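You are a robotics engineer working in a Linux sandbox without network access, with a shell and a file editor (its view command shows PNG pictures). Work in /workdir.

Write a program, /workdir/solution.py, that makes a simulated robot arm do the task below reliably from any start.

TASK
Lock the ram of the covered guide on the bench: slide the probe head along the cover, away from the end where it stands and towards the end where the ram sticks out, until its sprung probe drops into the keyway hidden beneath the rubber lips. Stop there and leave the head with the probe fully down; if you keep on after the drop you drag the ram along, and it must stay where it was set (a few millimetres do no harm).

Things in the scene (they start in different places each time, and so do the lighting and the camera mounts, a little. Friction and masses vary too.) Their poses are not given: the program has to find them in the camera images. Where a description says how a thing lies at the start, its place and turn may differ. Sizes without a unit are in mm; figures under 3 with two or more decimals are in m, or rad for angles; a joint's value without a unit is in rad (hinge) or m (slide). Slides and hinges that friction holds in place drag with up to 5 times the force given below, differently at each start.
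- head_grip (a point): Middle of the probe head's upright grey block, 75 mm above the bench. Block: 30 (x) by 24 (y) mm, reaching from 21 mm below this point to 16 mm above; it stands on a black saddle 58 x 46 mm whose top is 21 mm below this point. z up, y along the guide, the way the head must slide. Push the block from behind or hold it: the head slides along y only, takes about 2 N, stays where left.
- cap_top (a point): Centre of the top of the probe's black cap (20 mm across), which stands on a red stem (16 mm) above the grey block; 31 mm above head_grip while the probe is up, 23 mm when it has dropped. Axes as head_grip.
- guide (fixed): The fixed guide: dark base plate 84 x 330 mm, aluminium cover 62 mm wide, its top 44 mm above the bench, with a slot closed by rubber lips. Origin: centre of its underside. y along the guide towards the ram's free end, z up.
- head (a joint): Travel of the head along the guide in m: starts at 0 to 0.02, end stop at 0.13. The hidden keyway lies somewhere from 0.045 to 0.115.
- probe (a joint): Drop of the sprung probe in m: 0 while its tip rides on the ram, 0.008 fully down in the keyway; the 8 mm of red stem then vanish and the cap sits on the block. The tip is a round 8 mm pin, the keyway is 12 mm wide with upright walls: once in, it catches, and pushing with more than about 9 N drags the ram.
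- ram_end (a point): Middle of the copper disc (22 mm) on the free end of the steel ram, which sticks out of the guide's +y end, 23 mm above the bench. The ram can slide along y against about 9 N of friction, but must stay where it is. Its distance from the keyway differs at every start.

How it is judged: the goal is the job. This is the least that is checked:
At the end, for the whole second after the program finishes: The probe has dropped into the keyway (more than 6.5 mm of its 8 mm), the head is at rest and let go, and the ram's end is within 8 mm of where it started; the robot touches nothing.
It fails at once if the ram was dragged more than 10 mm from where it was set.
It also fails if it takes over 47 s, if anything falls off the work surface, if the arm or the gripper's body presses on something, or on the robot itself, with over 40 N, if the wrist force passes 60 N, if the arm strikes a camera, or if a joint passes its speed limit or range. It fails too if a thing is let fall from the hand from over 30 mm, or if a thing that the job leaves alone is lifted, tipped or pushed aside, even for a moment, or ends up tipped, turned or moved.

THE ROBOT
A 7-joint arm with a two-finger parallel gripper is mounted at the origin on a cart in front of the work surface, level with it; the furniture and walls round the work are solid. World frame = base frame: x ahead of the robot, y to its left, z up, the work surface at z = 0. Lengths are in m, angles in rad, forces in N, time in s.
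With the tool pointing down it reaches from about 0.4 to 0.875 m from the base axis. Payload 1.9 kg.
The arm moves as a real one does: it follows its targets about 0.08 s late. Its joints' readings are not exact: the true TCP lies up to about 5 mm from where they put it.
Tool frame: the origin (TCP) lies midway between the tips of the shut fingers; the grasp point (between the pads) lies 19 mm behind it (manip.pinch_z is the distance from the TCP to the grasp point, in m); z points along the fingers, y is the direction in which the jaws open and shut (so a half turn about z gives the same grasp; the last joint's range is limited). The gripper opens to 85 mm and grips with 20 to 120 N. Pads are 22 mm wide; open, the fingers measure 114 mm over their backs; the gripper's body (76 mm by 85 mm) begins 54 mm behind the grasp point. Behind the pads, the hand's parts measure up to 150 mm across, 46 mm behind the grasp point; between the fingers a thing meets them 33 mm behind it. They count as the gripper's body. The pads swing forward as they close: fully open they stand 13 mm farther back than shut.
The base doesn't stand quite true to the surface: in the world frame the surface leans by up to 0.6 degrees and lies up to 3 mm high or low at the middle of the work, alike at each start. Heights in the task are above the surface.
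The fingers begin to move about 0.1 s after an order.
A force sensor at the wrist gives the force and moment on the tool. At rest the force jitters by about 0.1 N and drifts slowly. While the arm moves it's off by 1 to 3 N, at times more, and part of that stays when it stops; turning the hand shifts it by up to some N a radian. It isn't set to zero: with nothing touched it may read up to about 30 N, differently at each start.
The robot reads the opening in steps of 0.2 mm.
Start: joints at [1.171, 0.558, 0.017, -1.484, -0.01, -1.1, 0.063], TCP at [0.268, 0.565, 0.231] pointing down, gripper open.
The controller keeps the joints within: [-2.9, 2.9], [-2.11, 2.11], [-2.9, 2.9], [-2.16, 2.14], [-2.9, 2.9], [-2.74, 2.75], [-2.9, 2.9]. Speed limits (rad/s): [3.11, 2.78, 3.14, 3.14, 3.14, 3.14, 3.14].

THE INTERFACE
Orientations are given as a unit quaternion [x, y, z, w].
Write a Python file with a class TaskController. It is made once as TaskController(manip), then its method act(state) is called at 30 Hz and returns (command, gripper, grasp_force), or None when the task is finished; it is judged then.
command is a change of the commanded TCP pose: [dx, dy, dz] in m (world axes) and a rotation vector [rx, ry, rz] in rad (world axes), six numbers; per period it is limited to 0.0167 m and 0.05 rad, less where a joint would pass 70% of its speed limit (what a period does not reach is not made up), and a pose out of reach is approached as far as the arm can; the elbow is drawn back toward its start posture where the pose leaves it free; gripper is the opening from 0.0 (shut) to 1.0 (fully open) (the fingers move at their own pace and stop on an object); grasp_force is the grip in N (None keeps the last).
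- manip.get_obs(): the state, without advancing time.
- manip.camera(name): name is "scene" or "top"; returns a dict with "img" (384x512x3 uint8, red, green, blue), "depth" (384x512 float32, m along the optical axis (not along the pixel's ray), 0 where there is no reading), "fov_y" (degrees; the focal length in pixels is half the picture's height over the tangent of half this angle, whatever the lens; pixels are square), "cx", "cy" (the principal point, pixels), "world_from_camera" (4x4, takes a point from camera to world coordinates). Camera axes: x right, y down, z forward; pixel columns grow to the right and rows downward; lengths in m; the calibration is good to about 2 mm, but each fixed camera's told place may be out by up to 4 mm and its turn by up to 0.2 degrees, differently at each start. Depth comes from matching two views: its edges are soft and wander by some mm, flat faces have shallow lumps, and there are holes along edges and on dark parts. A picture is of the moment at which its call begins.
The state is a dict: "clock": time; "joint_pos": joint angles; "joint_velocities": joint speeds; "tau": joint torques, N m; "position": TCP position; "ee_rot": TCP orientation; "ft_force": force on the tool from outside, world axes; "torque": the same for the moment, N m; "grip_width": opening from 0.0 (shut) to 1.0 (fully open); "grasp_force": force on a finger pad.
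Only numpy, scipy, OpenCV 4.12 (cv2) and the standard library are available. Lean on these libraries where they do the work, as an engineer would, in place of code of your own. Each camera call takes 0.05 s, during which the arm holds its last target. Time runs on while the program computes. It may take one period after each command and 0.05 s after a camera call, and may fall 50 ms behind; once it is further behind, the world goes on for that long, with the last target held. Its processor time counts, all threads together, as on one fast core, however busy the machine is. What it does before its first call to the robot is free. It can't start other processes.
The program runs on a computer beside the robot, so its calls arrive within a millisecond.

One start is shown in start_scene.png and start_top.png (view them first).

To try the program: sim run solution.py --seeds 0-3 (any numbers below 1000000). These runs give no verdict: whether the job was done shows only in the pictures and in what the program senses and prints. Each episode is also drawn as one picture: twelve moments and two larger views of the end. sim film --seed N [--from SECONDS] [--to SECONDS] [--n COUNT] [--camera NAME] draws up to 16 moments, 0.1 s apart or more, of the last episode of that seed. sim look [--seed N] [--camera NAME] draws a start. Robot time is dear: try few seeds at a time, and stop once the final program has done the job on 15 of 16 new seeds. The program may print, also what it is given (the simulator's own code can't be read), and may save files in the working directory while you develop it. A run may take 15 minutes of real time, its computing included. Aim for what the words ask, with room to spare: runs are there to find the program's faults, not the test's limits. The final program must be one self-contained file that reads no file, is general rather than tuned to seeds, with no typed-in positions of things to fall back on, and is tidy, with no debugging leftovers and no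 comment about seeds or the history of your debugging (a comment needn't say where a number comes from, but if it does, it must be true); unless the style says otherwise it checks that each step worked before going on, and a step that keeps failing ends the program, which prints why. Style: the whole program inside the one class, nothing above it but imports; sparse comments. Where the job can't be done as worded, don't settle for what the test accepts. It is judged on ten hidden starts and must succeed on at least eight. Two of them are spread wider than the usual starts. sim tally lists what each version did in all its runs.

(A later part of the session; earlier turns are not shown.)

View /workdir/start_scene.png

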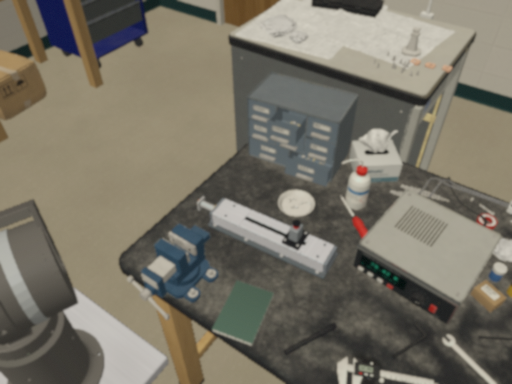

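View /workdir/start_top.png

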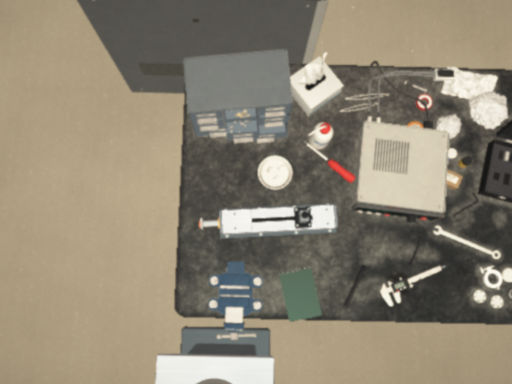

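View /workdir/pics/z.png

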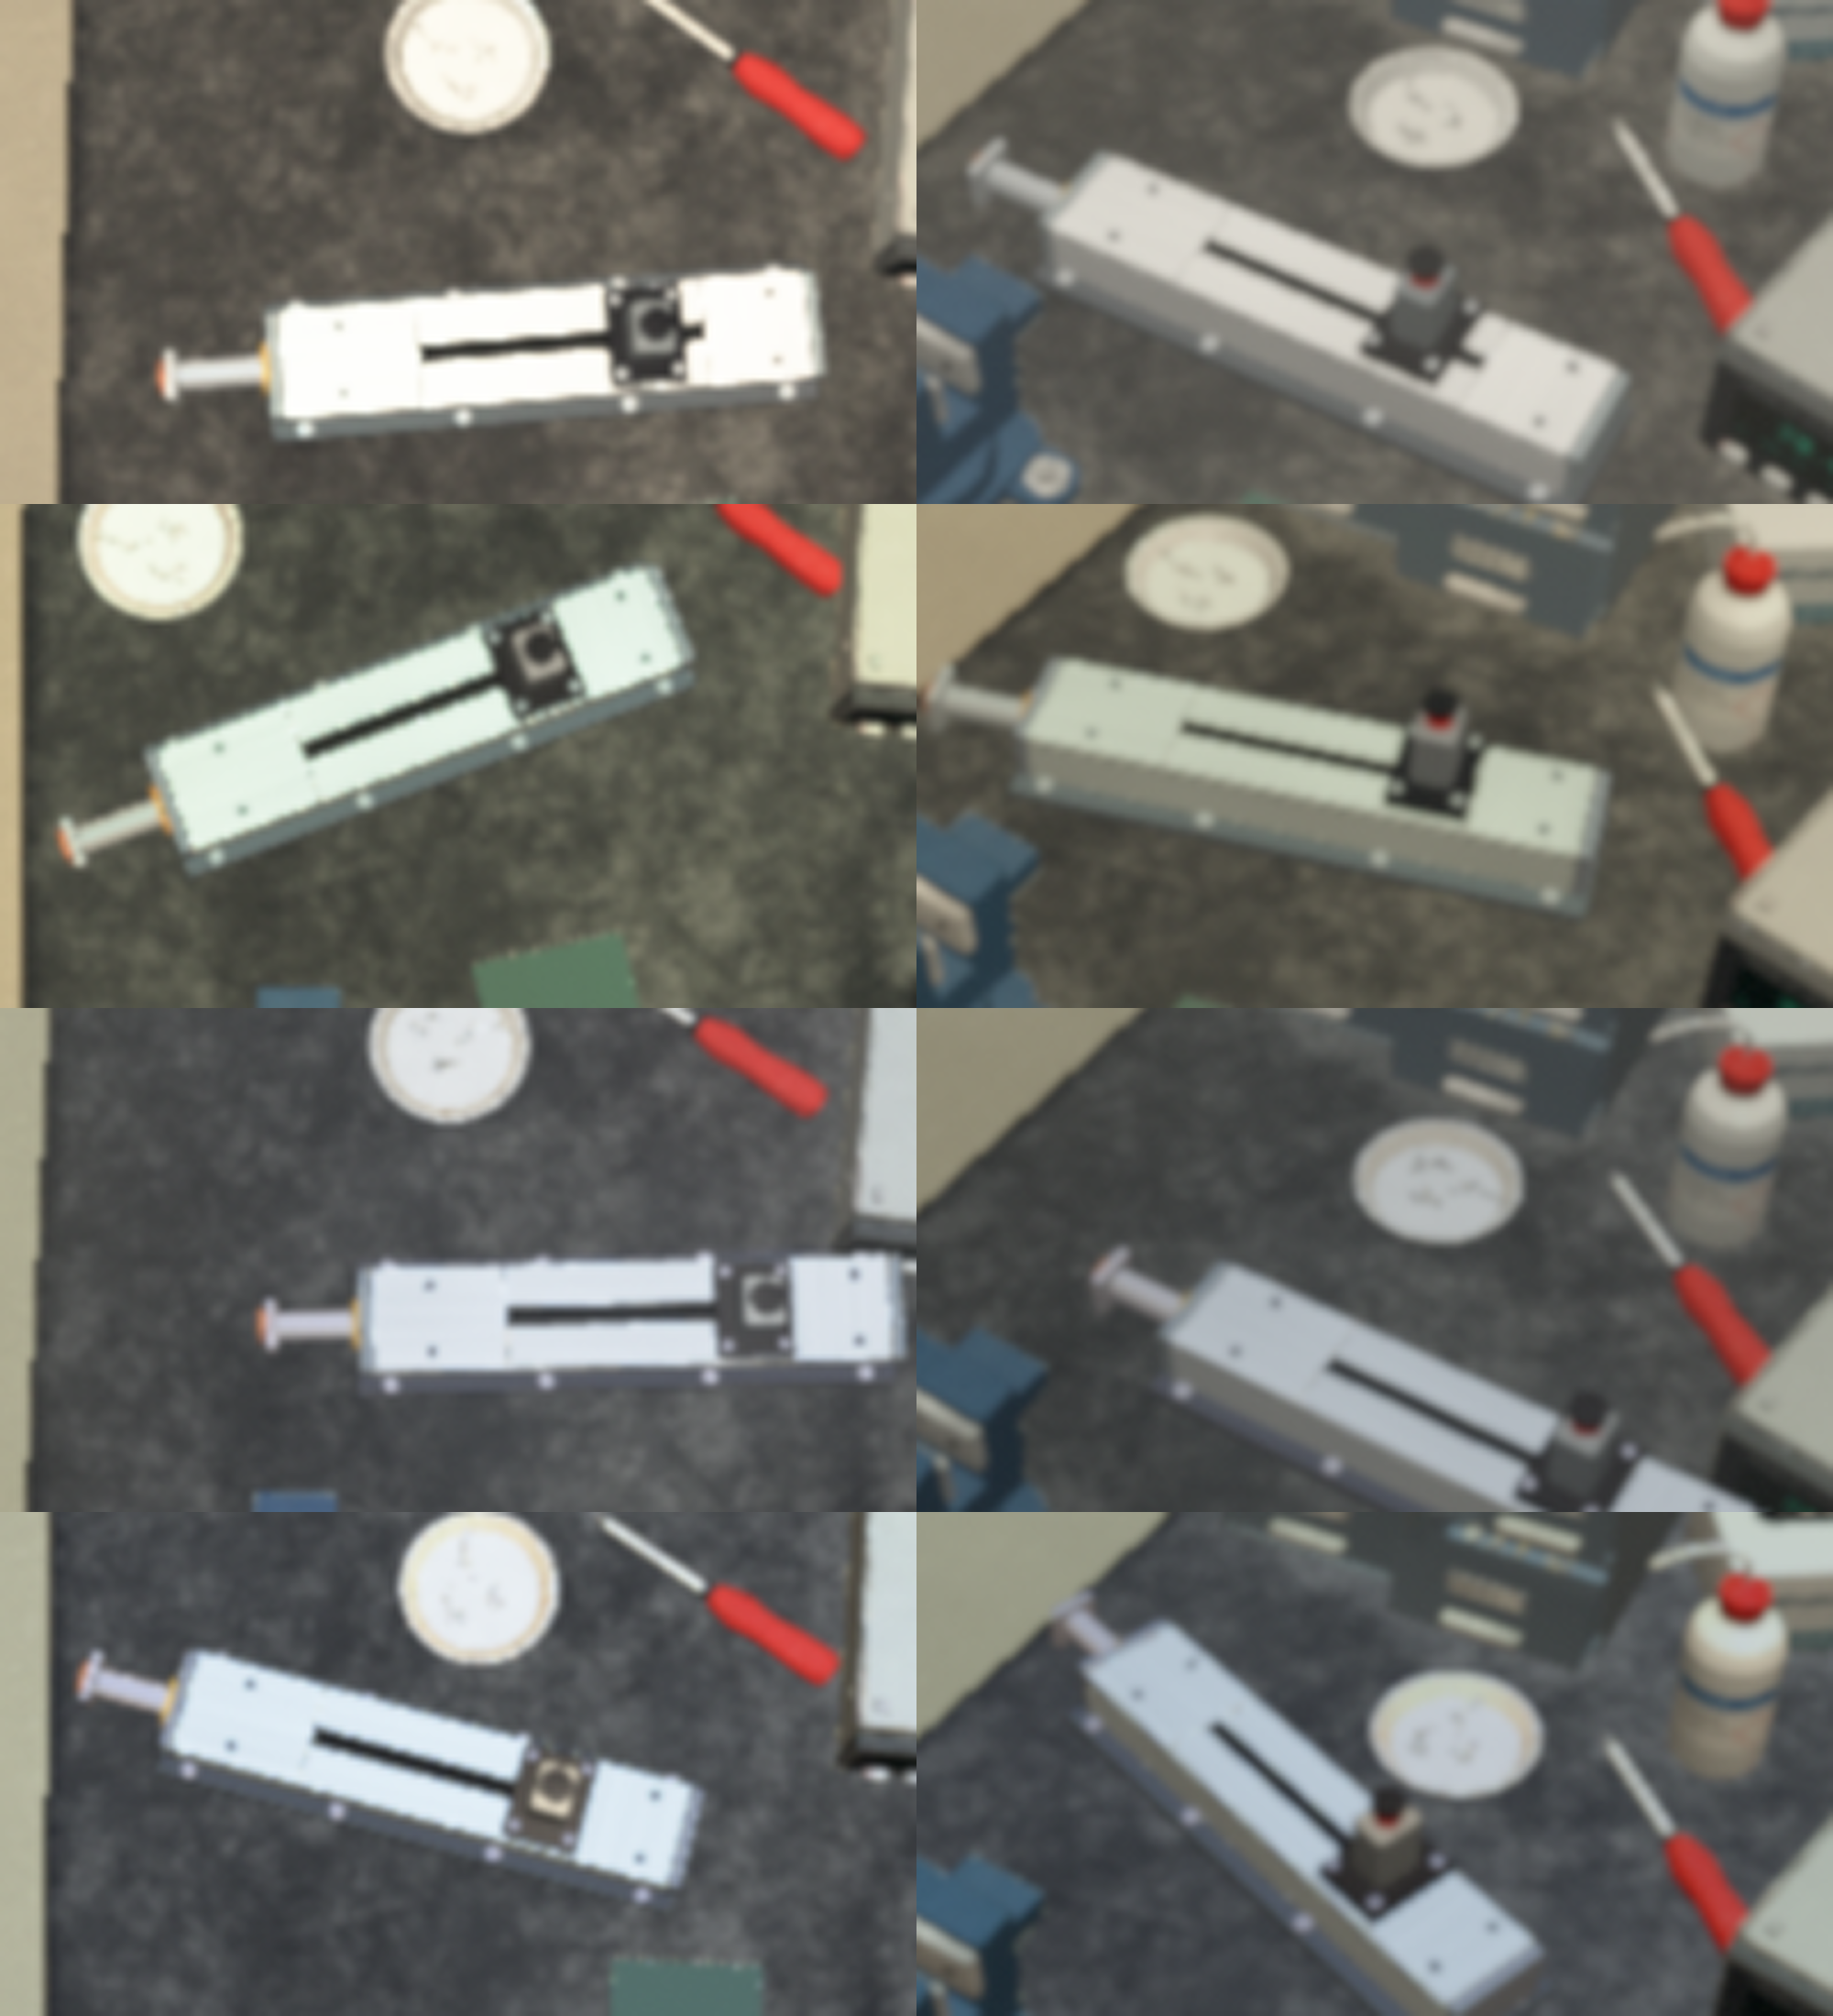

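```bash
cd /workdir; cat > solution.py <<'E'
import cv2
import numpy as np
from scipy import ndimage
from scipy.spatial.transform import Rotation


class TaskController:
    """Pushes the head from behind with shut fingers until the probe catches, then looks at the stem."""

    DT = 1 / 30
    UP = np.array([0.0, 0.0, 1.0])

    COVER_TOP, COVER_WIDTH, GUIDE_LENGTH = 0.044, 0.062, 0.330
    STEM_HEIGHT, RAM_HEIGHT = 0.095, 0.023
    REACH = 0.012 + 0.011  # half the block plus half a pad
    STANDOFF = 0.018
    PUSH_HEIGHT, LOOK_HEIGHT, TRAVEL_HEIGHT = 0.071, 0.16, 0.23
    PUSH_SPEED = 0.008
    MAX_TRAVEL = 0.125
    CATCH_RISE = 5.0

    class Failure(Exception):
        pass

    def __init__(self, manip):
        self.manip = manip
        self.state = None
        self.script = self.run()

    def act(self, state):
        self.state = state
        try:
            return next(self.script), 0.0, 40.0
        except StopIteration:
            return None

    # Vision

    def shoot(self, name, count=4):
        frames = [self.manip.camera(name) for _ in range(count)]
        view = dict(frames[0])
        depths = np.array([f["depth"] for f in frames])
        seen = (depths > 0).sum(0)
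        depth = cv2.medianBlur((depths.sum(0) / np.maximum(seen, 1)).astype(np.float32), 3)
        view["img"] = np.mean([f["img"] for f in frames], axis=0, dtype=np.float32)
        view["focal"] = depth.shape[0] / 2 / np.tan(np.radians(view["fov_y"]) / 2)
        v, u = np.nonzero(depth)
        rays = np.c_[(u - view["cx"]) / view["focal"], (v - view["cy"]) / view["focal"], np.ones(len(u))]
        pose = view["world_from_camera"]
        points = (rays * depth[v, u, None]) @ pose[:3, :3].T + pose[:3, 3]
        radius = np.hypot(points[:, 0], points[:, 1])
        view["points"] = points[(points[:, 0] > 0.2) & (radius < 1.05) & (points[:, 2] > -0.03)]
        return view

    @staticmethod
    def sample(view, points):
        """Colours of the picture at world points."""
        pose = view["world_from_camera"]
        local = (points - pose[:3, 3]) @ pose[:3, :3]
        pixels = local[..., :2] / local[..., 2:] * view["focal"] + [view["cx"], view["cy"]]
        return cv2.remap(view["img"], pixels.astype(np.float32), None, cv2.INTER_LINEAR)

    def find_bar(self, view):
        """Rough centre and axis of the cover: the best match of its outline in the height map."""
        cell, points = 0.005, view["points"]
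        corner = points[:, :2].min(0)
        index = tuple(((points[:, :2] - corner) / cell).astype(int).T)
        shape = [i.max() + 1 for i in index]
        level = np.zeros(shape, np.float32)
        level[index] = np.abs(points[:, 2] - self.COVER_TOP) < 0.016
        x, y = np.mgrid[-42:43, -42:43] * cell
        best = (-np.inf,)
        for angle in np.radians(np.arange(0, 180, 4)):
            axis = np.array([np.cos(angle), np.sin(angle), 0])
            along, across = np.abs(x * axis[0] + y * axis[1]), np.abs(y * axis[0] - x * axis[1])
            inner = (along < self.GUIDE_LENGTH / 2) & (across < self.COVER_WIDTH / 2)
            outer = (along < self.GUIDE_LENGTH / 2 + 0.025) & (across < self.COVER_WIDTH / 2 + 0.025) & ~inner
            kernel = (inner / inner.sum() - outer / outer.sum()).astype(np.float32)
            score = cv2.filter2D(level, -1, kernel, borderType=cv2.BORDER_CONSTANT)
            if score.max() > best[0]:
                peak = np.array(np.unravel_index(score.argmax(), shape))
                best = (score.max(), np.r_[corner + (peak + 0.5) * cell, 0], axis)
        print("bar score", best[0])
        if best[0] < 0.4:
            raise self.Failure("the guide is not to be seen")
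        return best[1:]

    def fit_cover(self, view, centre, axis):
        """Centre of the cover's top and its axis, from its bright outline."""
        side = np.cross(axis, self.UP)
        offset = view["points"] - centre
        on_top = (np.abs(offset @ axis) < 0.14) & (np.abs(offset @ side) < 0.018)
        centre = np.r_[centre[:2], np.median(view["points"][on_top, 2])]
        along, across = np.mgrid[-0.14:0.14:0.004, -0.05:0.05:0.0005]
        grey = self.sample(view, centre + along[..., None] * axis + across[..., None] * side).mean(-1)
        slope = ndimage.gaussian_filter1d(grey, 3, axis=1, order=1)
        width = round(self.COVER_WIDTH / 0.0005)
        edges = slope[:, :-width] - slope[:, width:]
        clear = edges.max(1) > 0.7 * np.median(edges.max(1))
        middles = across[0, edges.argmax(1)] + self.COVER_WIDTH / 2
        line = cv2.fitLine(np.c_[along[:, 0], middles][clear] * 1000, cv2.DIST_L1, 0, 0.01, 0.001).ravel()
        centre = centre + (line[2] * axis + line[3] * side) / 1000 - line[2] / 1000 * (axis + line[1] / line[0] * side)
        return centre, np.sign(line[0]) * (line[0] * axis + line[1] * side)
E
cat > off.py <<'E'
import pickle,glob,numpy as np,time,itertools,cv2
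from solution import TaskController as T
class M:
    def __init__(s,d): s.i={n:itertools.cycle(d[n]) for n in('top','scene')}
    def camera(s,n): return next(s.i[n])
T.run=getattr(T,'run',lambda s:None)
np.set_printoptions(precision=4,suppress=True)
ims=[]
for f in sorted(glob.glob('data/*.pkl')):
    t=T(M(pickle.load(open(f,'rb')))); t0=time.process_time()
    top=t.shoot('top',3); sc=t.shoot('scene',3)
    c,a=t.find_bar(top); c,a=t.fit_cover(top,c,a); s=np.cross(a,t.UP)
    print(f,c,np.degrees(np.arctan2(a[1],a[0])),time.process_time()-t0)
    r=[]
    for v in (top,sc):
        o=v['points']-c; L=np.c_[o@s,o@a,o[:,2]]
        m=(abs(L[:,0])<.03)&(abs(L[:,1])<.12)&(L[:,2]>.03)&(L[:,2]<.08)
        m2=(abs(L[:,0])<.018)&(abs(L[:,1])<.14)
        print('   ',m.sum(),L[m].mean(0),np.percentile(L[m],[5,95],axis=0).T.ravel(),'cover z',np.median(L[m2,2]))
        x,y=np.mgrid[-.05:.05:.0005,-.18:.25:.0005]
        im=t.sample(v,c+x[...,None]*s+y[...,None]*a).astype('u1')[...,::-1].copy(); im[100,::4]=(0,0,255); im[::4,360]=(0,0,255); r.append(im)
    ims.append(np.hstack(r))
cv2.imwrite('pics/z.png',np.vstack(ims))
E
python3 off.py
```

View /workdir/pics/z.png

```text
bar score 0.83320713
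data/0_859.pkl [ 0.5137 -0.1712  0.0448] 94.61813287712536 0.477774389
    103 [ 0.0008 -0.0583  0.0467] [-0.0116  0.0159 -0.0703 -0.0492  0.0335  0.0592] cover z -4.2100916968768054e-05
    176 [-0.0087 -0.0626  0.0467] [-0.0209  0.0168 -0.0723 -0.0475  0.0318  0.0634] cover z 0.005264514801869513
bar score 0.82618076
data/1_858.pkl [ 0.5364 -0.1629  0.0491] 92.58068078057772 0.43168435800000005
    105 [-0.     -0.0609  0.0461] [-0.0122  0.0163 -0.0727 -0.0509  0.0311  0.0604] cover z -2.8179705079178774e-05
    133 [-0.0077 -0.064   0.043 ] [-0.0198  0.0106 -0.0721 -0.0532  0.0316  0.0551] cover z -0.003956772070519643
bar score 0.8087149
data/2_864.pkl [ 0.5397 -0.1729  0.0477] 93.91291071906727 0.4613851149999999
    96 [-0.0024 -0.0732  0.0469] [-0.015   0.0117 -0.0841 -0.064   0.032   0.061 ] cover z 2.1929266864284536e-05
    146 [-0.0021 -0.0744  0.044 ] [-0.0134  0.0144 -0.0833 -0.0612  0.0314  0.0574] cover z -0.001922003112854953
bar score 0.8217009
data/3_857.pkl [ 0.5624 -0.113   0.0458] 109.8410124095929 0.4633642980000001
    96 [-0.0022 -0.0748  0.0459] [-0.0129  0.0106 -0.0865 -0.0647  0.0332  0.0586] cover z 3.0142676221589504e-05
    144 [-0.0044 -0.0834  0.0462] [-0.0148  0.018  -0.0934 -0.072   0.0309  0.0611] cover z 0.002762226215922148
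bar score 0.8426366
data/4_902.pkl [ 0.5349 -0.1361  0.042 ] 97.4320959921256 0.47707524999999995
    91 [-0.0031 -0.0609  0.0468] [-0.015   0.0108 -0.0712 -0.0524  0.0327  0.0596] cover z 4.27214561058431e-05
    190 [-0.0055 -0.0702  0.0486] [-0.0164  0.0162 -0.0809 -0.056   0.0321  0.0648] cover z 0.0051446664542106335
bar score 0.8793957
data/5_907.pkl [ 0.5156 -0.2484  0.0462] 92.7742195953169 0.4598691239999999
    89 [-0.0013 -0.0677  0.0447] [-0.013   0.0129 -0.0779 -0.0588  0.0309  0.0584] cover z 1.5864849145175164e-05
    190 [-0.0031 -0.0681  0.0485] [-0.0134  0.0172 -0.0782 -0.0544  0.032   0.0661] cover z 0.00499819192274592
bar score 0.83080477
data/6_905.pkl [ 0.5579 -0.1174  0.0484] 73.34262386649915 0.4290040400000006
    94 [-0.0067 -0.0767  0.0455] [-0.0191  0.0079 -0.0867 -0.0674  0.0321  0.0579] cover z 3.325778738039187e-05
    163 [-0.0046 -0.0814  0.044 ] [-0.0172  0.0156 -0.0916 -0.063   0.0318  0.0595] cover z 0.0008941541919664231
bar score 0.847162
data/7_911.pkl [ 0.5274 -0.1534  0.0474] 88.69869314406266 0.4152244820000002
    95 [-0.0014 -0.0595  0.0473] [-0.0133  0.0136 -0.0703 -0.0499  0.0316  0.0606] cover z 5.449921229450094e-05
    155 [-0.0031 -0.067   0.0439] [-0.0149  0.0172 -0.0768 -0.0508  0.0317  0.0581] cover z -0.0015909155912852135
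```

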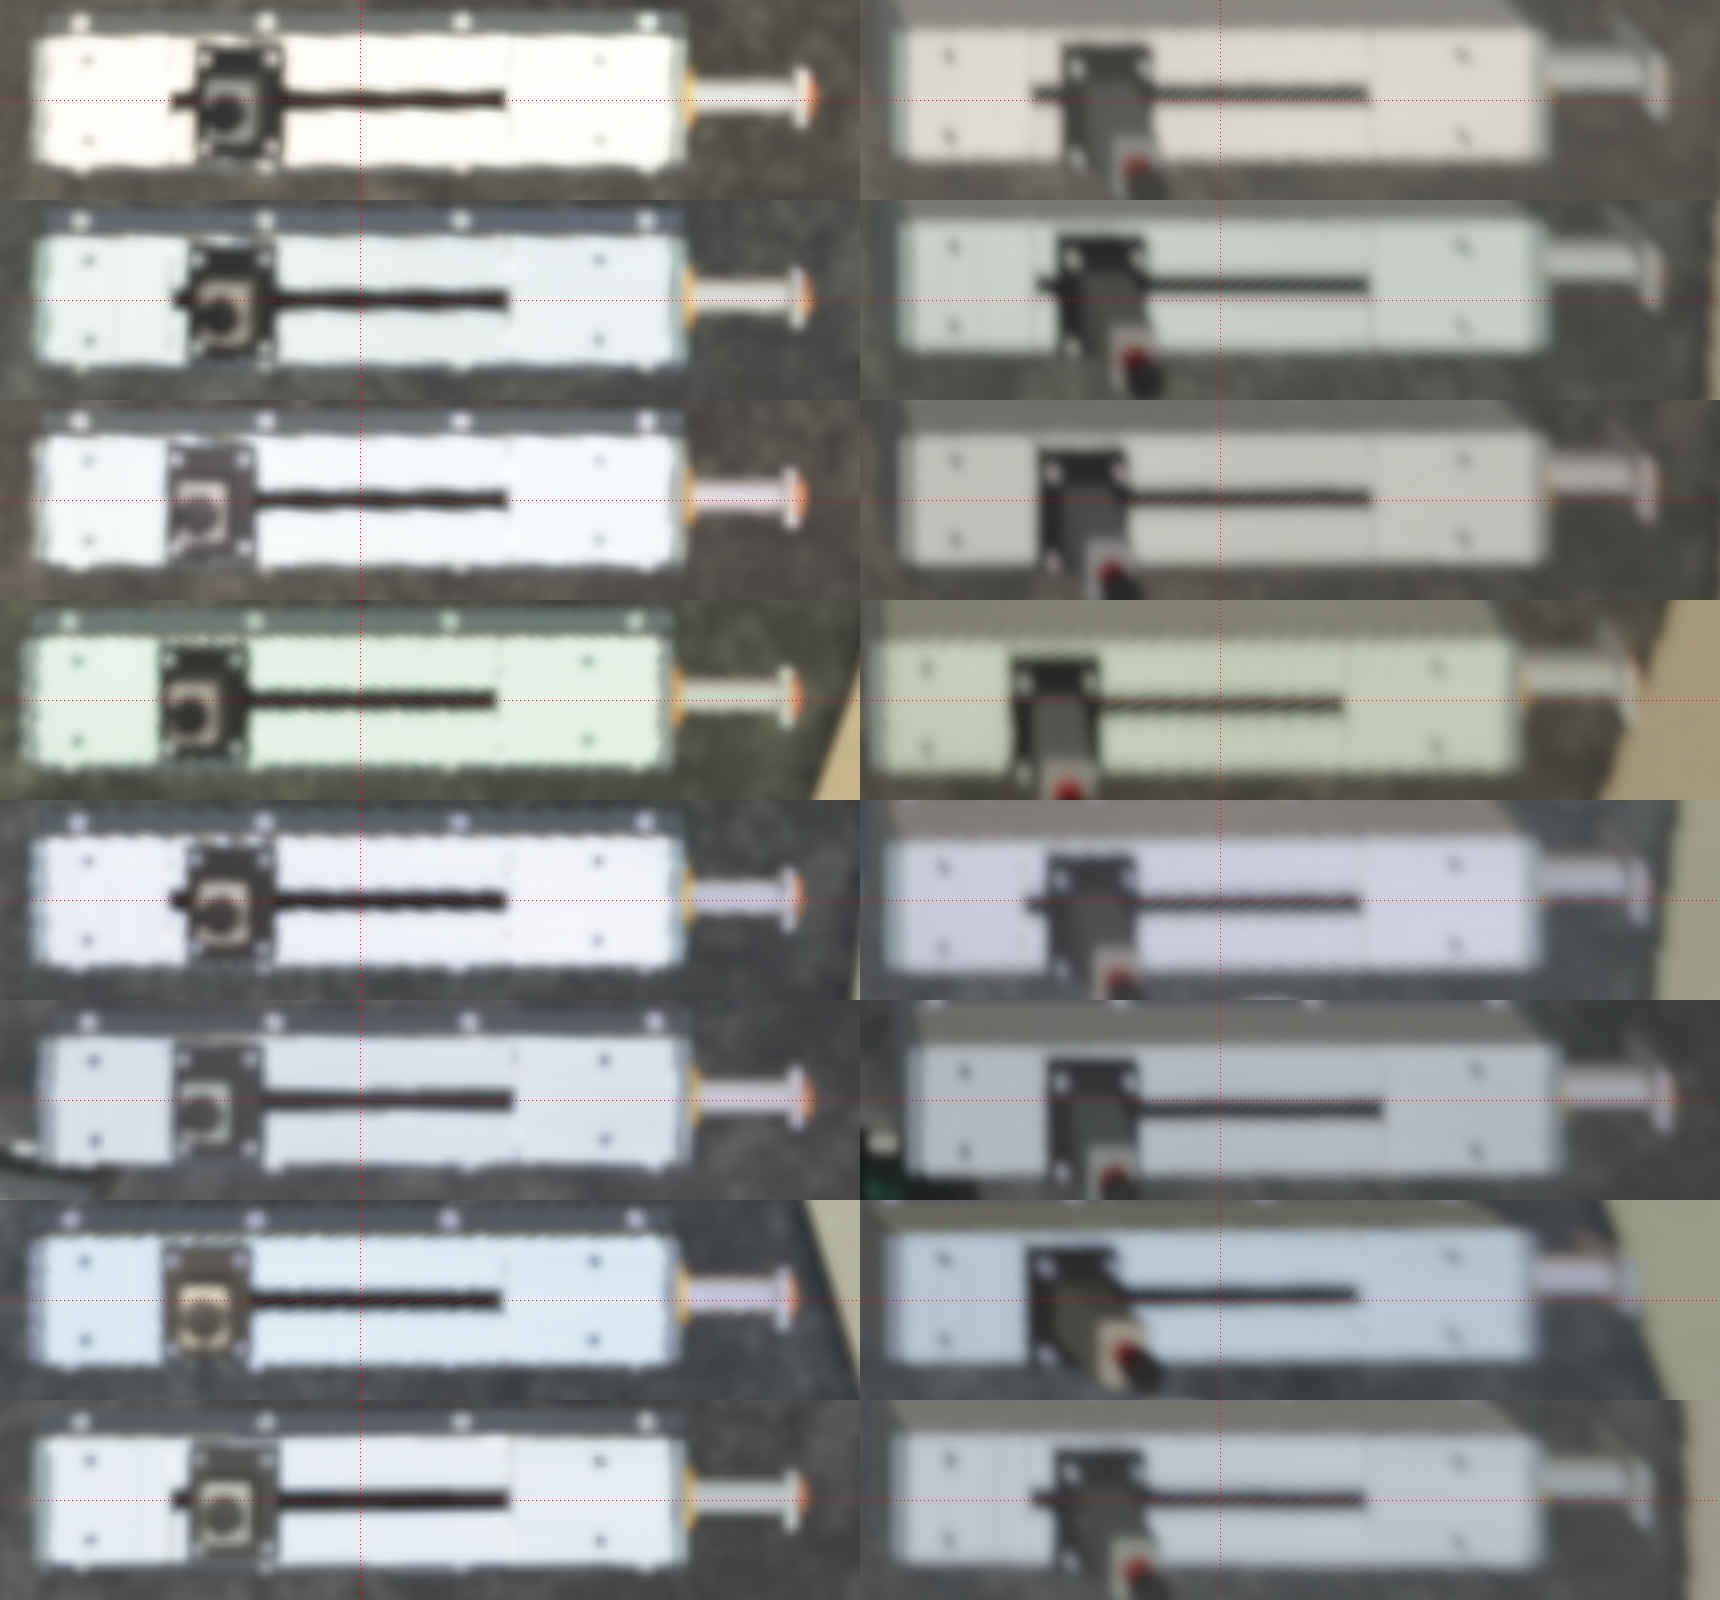

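```bash
cd /workdir; cat > solution.py <<'E'
import cv2
import numpy as np
from scipy import ndimage
from scipy.spatial.transform import Rotation


class TaskController:
    """Pushes the head from behind with shut fingers until the probe catches, then looks at the stem."""

    DT = 1 / 30
    UP = np.array([0.0, 0.0, 1.0])

    GUIDE_LENGTH, COVER_WIDTH, COVER_TOP = 0.330, 0.062, 0.044
    # Heights above the cover's top.
    STEM_Z, RAM_Z = 0.050, -0.021
    PUSH_Z, LOOK_Z, TRAVEL_Z = 0.026, 0.12, 0.19

    CONTACT = 0.023  # head centre to TCP while pushing: half the block plus half a pad
    STANDOFF = 0.015
    MAX_TRAVEL = 0.125
    PUSH_SPEED = 0.008
    CATCH_RISE = 5.0

    class Failure(Exception):
        pass

    def __init__(self, manip):
        self.manip = manip
        self.state = self.target = self.yaw = None
        self.centre = self.axis = self.side = None
        self.drag = None
        self.script = self.run()

    def act(self, state):
        self.state = state
        try:
            return next(self.script), 0.0, 40.0
        except StopIteration:
            return None
        except self.Failure as reason:
            print(f"Stopped: {reason}.")
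            return None

    def run(self):
        self.target, self.yaw = self.state["position"].copy(), self.tool_yaw()
        top, scene = self.shoot("top"), self.shoot("scene")
        self.find_guide(top, scene)
        head = start = self.find_head(top)
        bias = head - self.find_head(scene)
        stem_up = self.stem_redness(scene)
        if stem_up < 10:
            raise self.Failure("the red stem is not to be seen")
        ram = self.find_ram_end(scene)

        # Of the two turns that set the jaws across the guide, take the one that twists the wrist less.
        bearing = np.arctan2(self.centre[1], self.centre[0])
        yaw = bearing + (np.arctan2(self.axis[1], self.axis[0]) - bearing + np.pi / 2) % np.pi - np.pi / 2
        yield from self.move(self.place(head - self.CONTACT - self.STANDOFF, self.TRAVEL_Z), 0.3, yaw)

        for _ in range(3):
            behind = head - self.CONTACT - self.STANDOFF
            yield from self.lower(behind)
            caught = yield from self.push(head - self.CONTACT, start - self.CONTACT + self.MAX_TRAVEL)
            yield from self.withdraw()
            scene = self.shoot("scene")
            head = self.find_head(scene) + bias
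            red = self.stem_redness(scene) / stem_up
            dragged = self.find_ram_end(scene) - ram
            print(f"Head moved {1000 * (head - start):.0f} mm, ram {1000 * dragged:.1f} mm, stem showing {red:.0%}.")
            if red < 0.25:
                print("The probe is down.")
                return
            if not caught:
                raise self.Failure("the probe did not drop over the whole stroke")
        raise self.Failure("the head keeps catching with the probe still up")

    # Motion

    def place(self, along, height):
        return self.centre + along * self.axis + height * self.UP

    def progress(self):
        return (self.state["position"] - self.centre) @ self.axis

    def tool_yaw(self):
        x_axis = Rotation.from_quat(self.state["ee_rot"]).apply([1, 0, 0])
        return np.arctan2(x_axis[1], x_axis[0])

    def step(self, position, yaw):
        command = np.r_[position - self.target, 0, 0, yaw - self.yaw]
        self.target, self.yaw = position, yaw
        return command

    def rest(self, seconds):
        """Holds still and returns the force read at the end."""
        forces = []
        for _ in range(round(seconds / self.DT)):
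            yield np.zeros(6)
            forces.append(self.state["ft_force"])
        return np.mean(forces[-4:], axis=0)

    def move(self, goal, speed, yaw=None, blocked=lambda: False):
        """Straight move at a mean speed; returns False if it was cut short."""
        origin, origin_yaw = self.target, self.yaw
        yaw = origin_yaw if yaw is None else yaw
        seconds = max(np.linalg.norm(goal - origin) / speed, abs(yaw - origin_yaw) / 0.85, 0.3)
        for phase in np.linspace(0, np.pi, int(seconds / self.DT) + 2)[1:]:
            share = (1 - np.cos(phase)) / 2
            yield self.step(origin + share * (goal - origin), origin_yaw + share * (yaw - origin_yaw))
            if blocked():
                return False
        return True

    def settle(self, goal):
        """Takes out what the arm fell short of on the way to goal."""
        for _ in range(3):
            yield from self.rest(0.3)
            error = goal - self.state["position"]
            twist = (self.yaw - self.tool_yaw() + np.pi) % (2 * np.pi) - np.pi
            if np.linalg.norm(error) < 0.002 and abs(twist) < 0.03:
                return
            self.target, self.yaw = goal - error, self.yaw - twist
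            yield from self.move(goal, 0.1, self.yaw + twist)
        raise self.Failure("the arm cannot reach the head")

    def lower(self, along):
        above = self.place(along, self.PUSH_Z + 0.05)
        yield from self.move(above, 0.15)
        yield from self.settle(above)
        zero = yield from self.rest(0.15)
        clear = yield from self.move(self.place(along, self.PUSH_Z), 0.045,
                                     blocked=lambda: np.linalg.norm(self.state["ft_force"] - zero) > 10)
        if not clear:
            yield from self.move(above, 0.08)
            raise self.Failure("the fingers met something on the way down")

    def push(self, contact, end):
        """Slides the head until the resistance jumps above its own drag; returns whether it did."""
        zero = yield from self.rest(0.4)
        places, loads = [], []
        while self.progress() < end:
            yield self.step(self.target + self.axis * self.PUSH_SPEED * self.DT, self.yaw)
            here, load = self.progress(), (zero - self.state["ft_force"]) @ self.axis
            places.append(here)
            loads.append(load)
            gone = here - np.array(places)
            window = (gone > 0.003) & (gone < 0.010)
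            if here > contact + 0.018 and window.any():
                self.drag = np.median(np.array(loads)[window])
            limit = 18 if self.drag is None else self.drag + self.CATCH_RISE
            if np.mean(loads[-2:]) > limit:
                return True
        return False

    def withdraw(self):
        along = self.progress() - 0.010
        yield from self.move(self.place(along, self.PUSH_Z), 0.025)
        yield from self.move(self.place(along - 0.01, self.LOOK_Z), 0.1)
        yield from self.rest(0.2)

    # Vision

    def shoot(self, name):
        """Averages a few pictures and adds the points seen over the bench."""
        frames = [self.manip.camera(name) for _ in range(3)]
        view = dict(frames[0])
        view["img"] = np.mean([f["img"] for f in frames], axis=0, dtype=np.float32)
        depths = np.array([f["depth"] for f in frames])
        depth = cv2.medianBlur((depths.sum(0) / np.maximum((depths > 0).sum(0), 1)).astype(np.float32), 3)
        view["focal"] = focal = depth.shape[0] / 2 / np.tan(np.radians(view["fov_y"]) / 2)
        v, u = np.nonzero(depth)
        rays = np.c_[(u - view["cx"]) / focal, (v - view["cy"]) / focal, np.ones(len(u))]
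        pose = view["world_from_camera"]
        points = (rays * depth[v, u, None]) @ pose[:3, :3].T + pose[:3, 3]
        x, y, z = points.T
        view["points"] = points[(x > 0.2) & (np.hypot(x, y) < 1.05) & (z > -0.03)]
        return view

    def sample(self, view, along, across, height):
        """Colours of the picture on a grid of places in the guide's frame."""
        points = self.place(along[..., None], height) + across[..., None] * self.side
        pose = view["world_from_camera"]
        local = (points - pose[:3, 3]) @ pose[:3, :3]
        pixels = local[..., :2] / local[..., 2:] * view["focal"] + [view["cx"], view["cy"]]
        return cv2.remap(view["img"], pixels.astype(np.float32), None, cv2.INTER_LINEAR)

    def in_guide_frame(self, view):
        return np.array([self.axis, self.side, self.UP]) @ (view["points"] - self.centre).T

    def set_axis(self, axis):
        self.axis = axis / np.linalg.norm(axis)
        self.side = np.cross(self.axis, self.UP)

    def find_guide(self, top, scene):
        """Sets the guide's frame: the middle of the cover's top, and the way the head must slide."""
        self.match_outline(top)
        levels = []
        for view in (top, scene):
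            along, across, height = self.in_guide_frame(view)
            levels.append(np.median(height[(np.abs(along) < 0.14) & (np.abs(across) < 0.018)]))
        self.centre[2] += np.mean(levels)
        self.fit_edges(top)
        if self.find_head(top) > 0:
            self.set_axis(-self.axis)

    def match_outline(self, view):
        cell, points = 0.005, view["points"]
        corner = points[:, :2].min(0)
        index = tuple(((points[:, :2] - corner) / cell).astype(int).T)
        level = np.zeros([i.max() + 1 for i in index], np.float32)
        level[index] = np.abs(points[:, 2] - self.COVER_TOP) < 0.016
        x, y = np.mgrid[-42:43, -42:43] * cell
        best = 0.0
        for angle in np.radians(np.arange(0, 180, 4)):
            cos, sin = np.cos(angle), np.sin(angle)
            outside = np.maximum(np.abs(x * cos + y * sin) - self.GUIDE_LENGTH / 2,
                                 np.abs(y * cos - x * sin) - self.COVER_WIDTH / 2)
            body, rim = outside < 0, (outside >= 0) & (outside < 0.025)
            kernel = (body / body.sum() - rim / rim.sum()).astype(np.float32)
            _, score, _, (j, i) = cv2.minMaxLoc(cv2.filter2D(level, -1, kernel, borderType=cv2.BORDER_CONSTANT))
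            if score > best:
                best = score
                self.centre = np.r_[corner + (np.array([i, j]) + 0.5) * cell, self.COVER_TOP]
                self.set_axis(np.array([cos, sin, 0]))
        if best < 0.45:
            raise self.Failure("the guide is not to be seen")

    def fit_edges(self, view):
        """Centres the frame between the long edges of the bright cover."""
        pitch = 0.0005
        along, across = np.mgrid[-0.14:0.14:0.004, -0.05:0.05:pitch]
        slope = ndimage.gaussian_filter1d(self.sample(view, along, across, 0).mean(-1), 3, axis=1, order=1)
        width = round(self.COVER_WIDTH / pitch)
        edges = slope[:, :-width] - slope[:, width:]
        middles = np.c_[along[:, 0], across[0, edges.argmax(1)] + self.COVER_WIDTH / 2]
        clear = edges.max(1) > 0.7 * np.median(edges.max(1))
        du, dv, u, v = cv2.fitLine(middles[clear] / pitch, cv2.DIST_L1, 0, 0.01, 0.001).ravel()
        self.centre += (v - u * dv / du) * pitch * self.side
        self.set_axis(self.axis + dv / du * self.side)

    def head_points(self, view):
        along, across, height = self.in_guide_frame(view)
        tall = (np.abs(along) < 0.11) & (np.abs(across) < 0.03) & (height > 0.03) & (height < 0.075)
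        if tall.sum() < 30:
            raise self.Failure("the head is not to be seen")
        return along[tall], across[tall]

    def find_head(self, view):
        return np.median(self.head_points(view)[0])

    def stem_redness(self, view):
        head_along, head_across = np.median(self.head_points(view), axis=1)
        along, across = np.mgrid[-0.012:0.0121:0.001, -0.012:0.0121:0.001]
        colours = self.sample(view, head_along + along, head_across + across, self.STEM_Z)
        return (colours[..., 0] - colours[..., 1:].max(-1)).max()

    def find_ram_end(self, view):
        """Place along the guide at which the bright ram ends."""
        along, across = np.mgrid[0.185:0.27:0.0005, -0.006:0.0061:0.001]
        profile = self.sample(view, along, across, self.RAM_Z).mean((1, 2))
        return along[ndimage.gaussian_filter1d(profile, 3, order=1).argmin(), 0]
E
cat > dbg_tail.py <<'E'

import pickle, os
_Base = TaskController
class TaskController(_Base):
    def __init__(s, m):
        s.log=[]; s.views=[]; s.phase='x'; super().__init__(m)
    def shoot(s, n):
        v=super().shoot(n); s.views.append((n,v)); return v
    def push(s,*a):
        s.phase='push'; r=yield from super().push(*a); s.phase='after'; print('push',a,'stop',s.progress(),'drag',s.drag,'t',s.state['clock']); return r
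    def act(s, st):
        r=super().act(st); s.log.append((s.phase,st,s.target))
        if r is None:
            s.shoot('top')
            tag='%.0f_%.0f'%(s.centre[0]*1e3,-s.centre[1]*1e3); print(tag, np.degrees(np.arctan2(s.axis[1],s.axis[0])),st['joint_pos'].round(2))
            pickle.dump(dict(log=s.log,views=s.views,c=s.centre,a=s.axis),open('/workdir/logs/%s.pkl'%tag,'wb'))
        return r
E
mkdir -p logs
cat > off.py <<'E'
import pickle,glob,numpy as np,time,itertools,cv2
from solution import TaskController as T
class M:
    def __init__(s,d): s.i={n:itertools.cycle(d[n]) for n in('top','scene')}
    def camera(s,n): return next(s.i[n])
np.set_printoptions(precision=4,suppress=True)
for f in sorted(glob.glob('data/*.pkl')):
    t=T(M(pickle.load(open(f,'rb'))))
    top=t.shoot('top'); sc=t.shoot('scene'); t.find_guide(top,sc)
    print(t.centre,t.axis,np.array([t.find_head(top),t.find_head(sc),t.stem_redness(sc),t.find_ram_end(top),t.find_ram_end(sc)]))
E
python3 off.py && cat solution.py dbg_tail.py > dbg.py && sim run dbg.py --seeds 0-2
```

```text
[ 0.5134 -0.1713  0.0474] [-0.0815  0.9967  0.    ] [-0.0577 -0.0642 40.6393  0.227   0.236 ]
[ 0.5367 -0.1629  0.0472] [-0.0463  0.9989  0.    ] [-0.0607 -0.0653 45.4141  0.226   0.2375]
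[ 0.5398 -0.1729  0.0468] [-0.0674  0.9977  0.    ] [-0.0725 -0.0757 40.5957  0.224   0.2325]
[ 0.5622 -0.1131  0.0472] [-0.339   0.9408  0.    ] [-0.0742 -0.084  70.9062  0.22    0.2175]
[ 0.5345 -0.1362  0.0446] [-0.1281  0.9918  0.    ] [-0.0604 -0.0712 37.2708  0.2215  0.2255]
[ 0.5151 -0.2484  0.0487] [-0.048   0.9988  0.    ] [-0.067  -0.0695 30.8568  0.224   0.236 ]
[ 0.5578 -0.1174  0.0489] [0.2873 0.9578 0.    ] [-0.0762 -0.0837 51.3092  0.2205  0.2135]
[ 0.5275 -0.1534  0.0466] [0.022  0.9998 0.    ] [-0.0588 -0.0683 47.7689  0.2225  0.232 ]
seed 0: ran (20.79 s, 0.06 s of it while the program computed)
  peaks (forces smoothed over 0.04 s; joint_speed as a share of its limit): {'wrist_N': 11.15, 'joint_speed': 0.29}
  printed:
    push (np.float64(-0.08068078479950641), np.float64(0.04431921520049359)) stop -0.005260239253506051 drag 3.644903675740083 t 17.5917
    Head moved 74 mm, ram 0.0 mm, stem showing 5%.
    The probe is down.
    513_171 94.67394577341558 [-0.26  0.52 -0.06 -1.75  0.04 -0.87  1.15]
seed 1: ran (18.45 s, 0.05 s of it while the program computed)
  peaks (forces smoothed over 0.04 s; joint_speed as a share of its limit): {'wrist_N': 13.03, 'joint_speed': 0.28}
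  printed:
    push (np.float64(-0.09720581980659818), np.float64(0.027794180193401824)) stop -0.04291801265046827 drag 5.328575177949535 t 15.1167
    Head moved 61 mm, ram 0.0 mm, stem showing 2%.
    The probe is down.
    562_113 109.81832119379762 [-0.22  0.6  -0.01 -1.6   0.01 -0.94  0.99]
seed 2: ran (17.79 s, 0.06 s of it while the program computed)
  peaks (forces smoothed over 0.04 s; joint_speed as a share of its limit): {'wrist_N': 10.63, 'joint_speed': 0.28}
  printed:
    push (np.float64(-0.08367764786264592), np.float64(0.04132235213735408)) stop -0.03303002660622323 drag 2.9328884508987416 t 14.5583
    Head moved 54 mm, ram 0.0 mm, stem showing 4%.
    The probe is down.
    537_163 92.65106018621508 [-0.3   0.56 -0.04 -1.67  0.03 -0.91  1.18]
seed 0 drawn, picture: /workdir/pics/film_11_0.png
seed 1 drawn, picture: /workdir/pics/film_11_1.png
seed 2 drawn, picture: /workdir/pics/film_11_2.png
3 run
```

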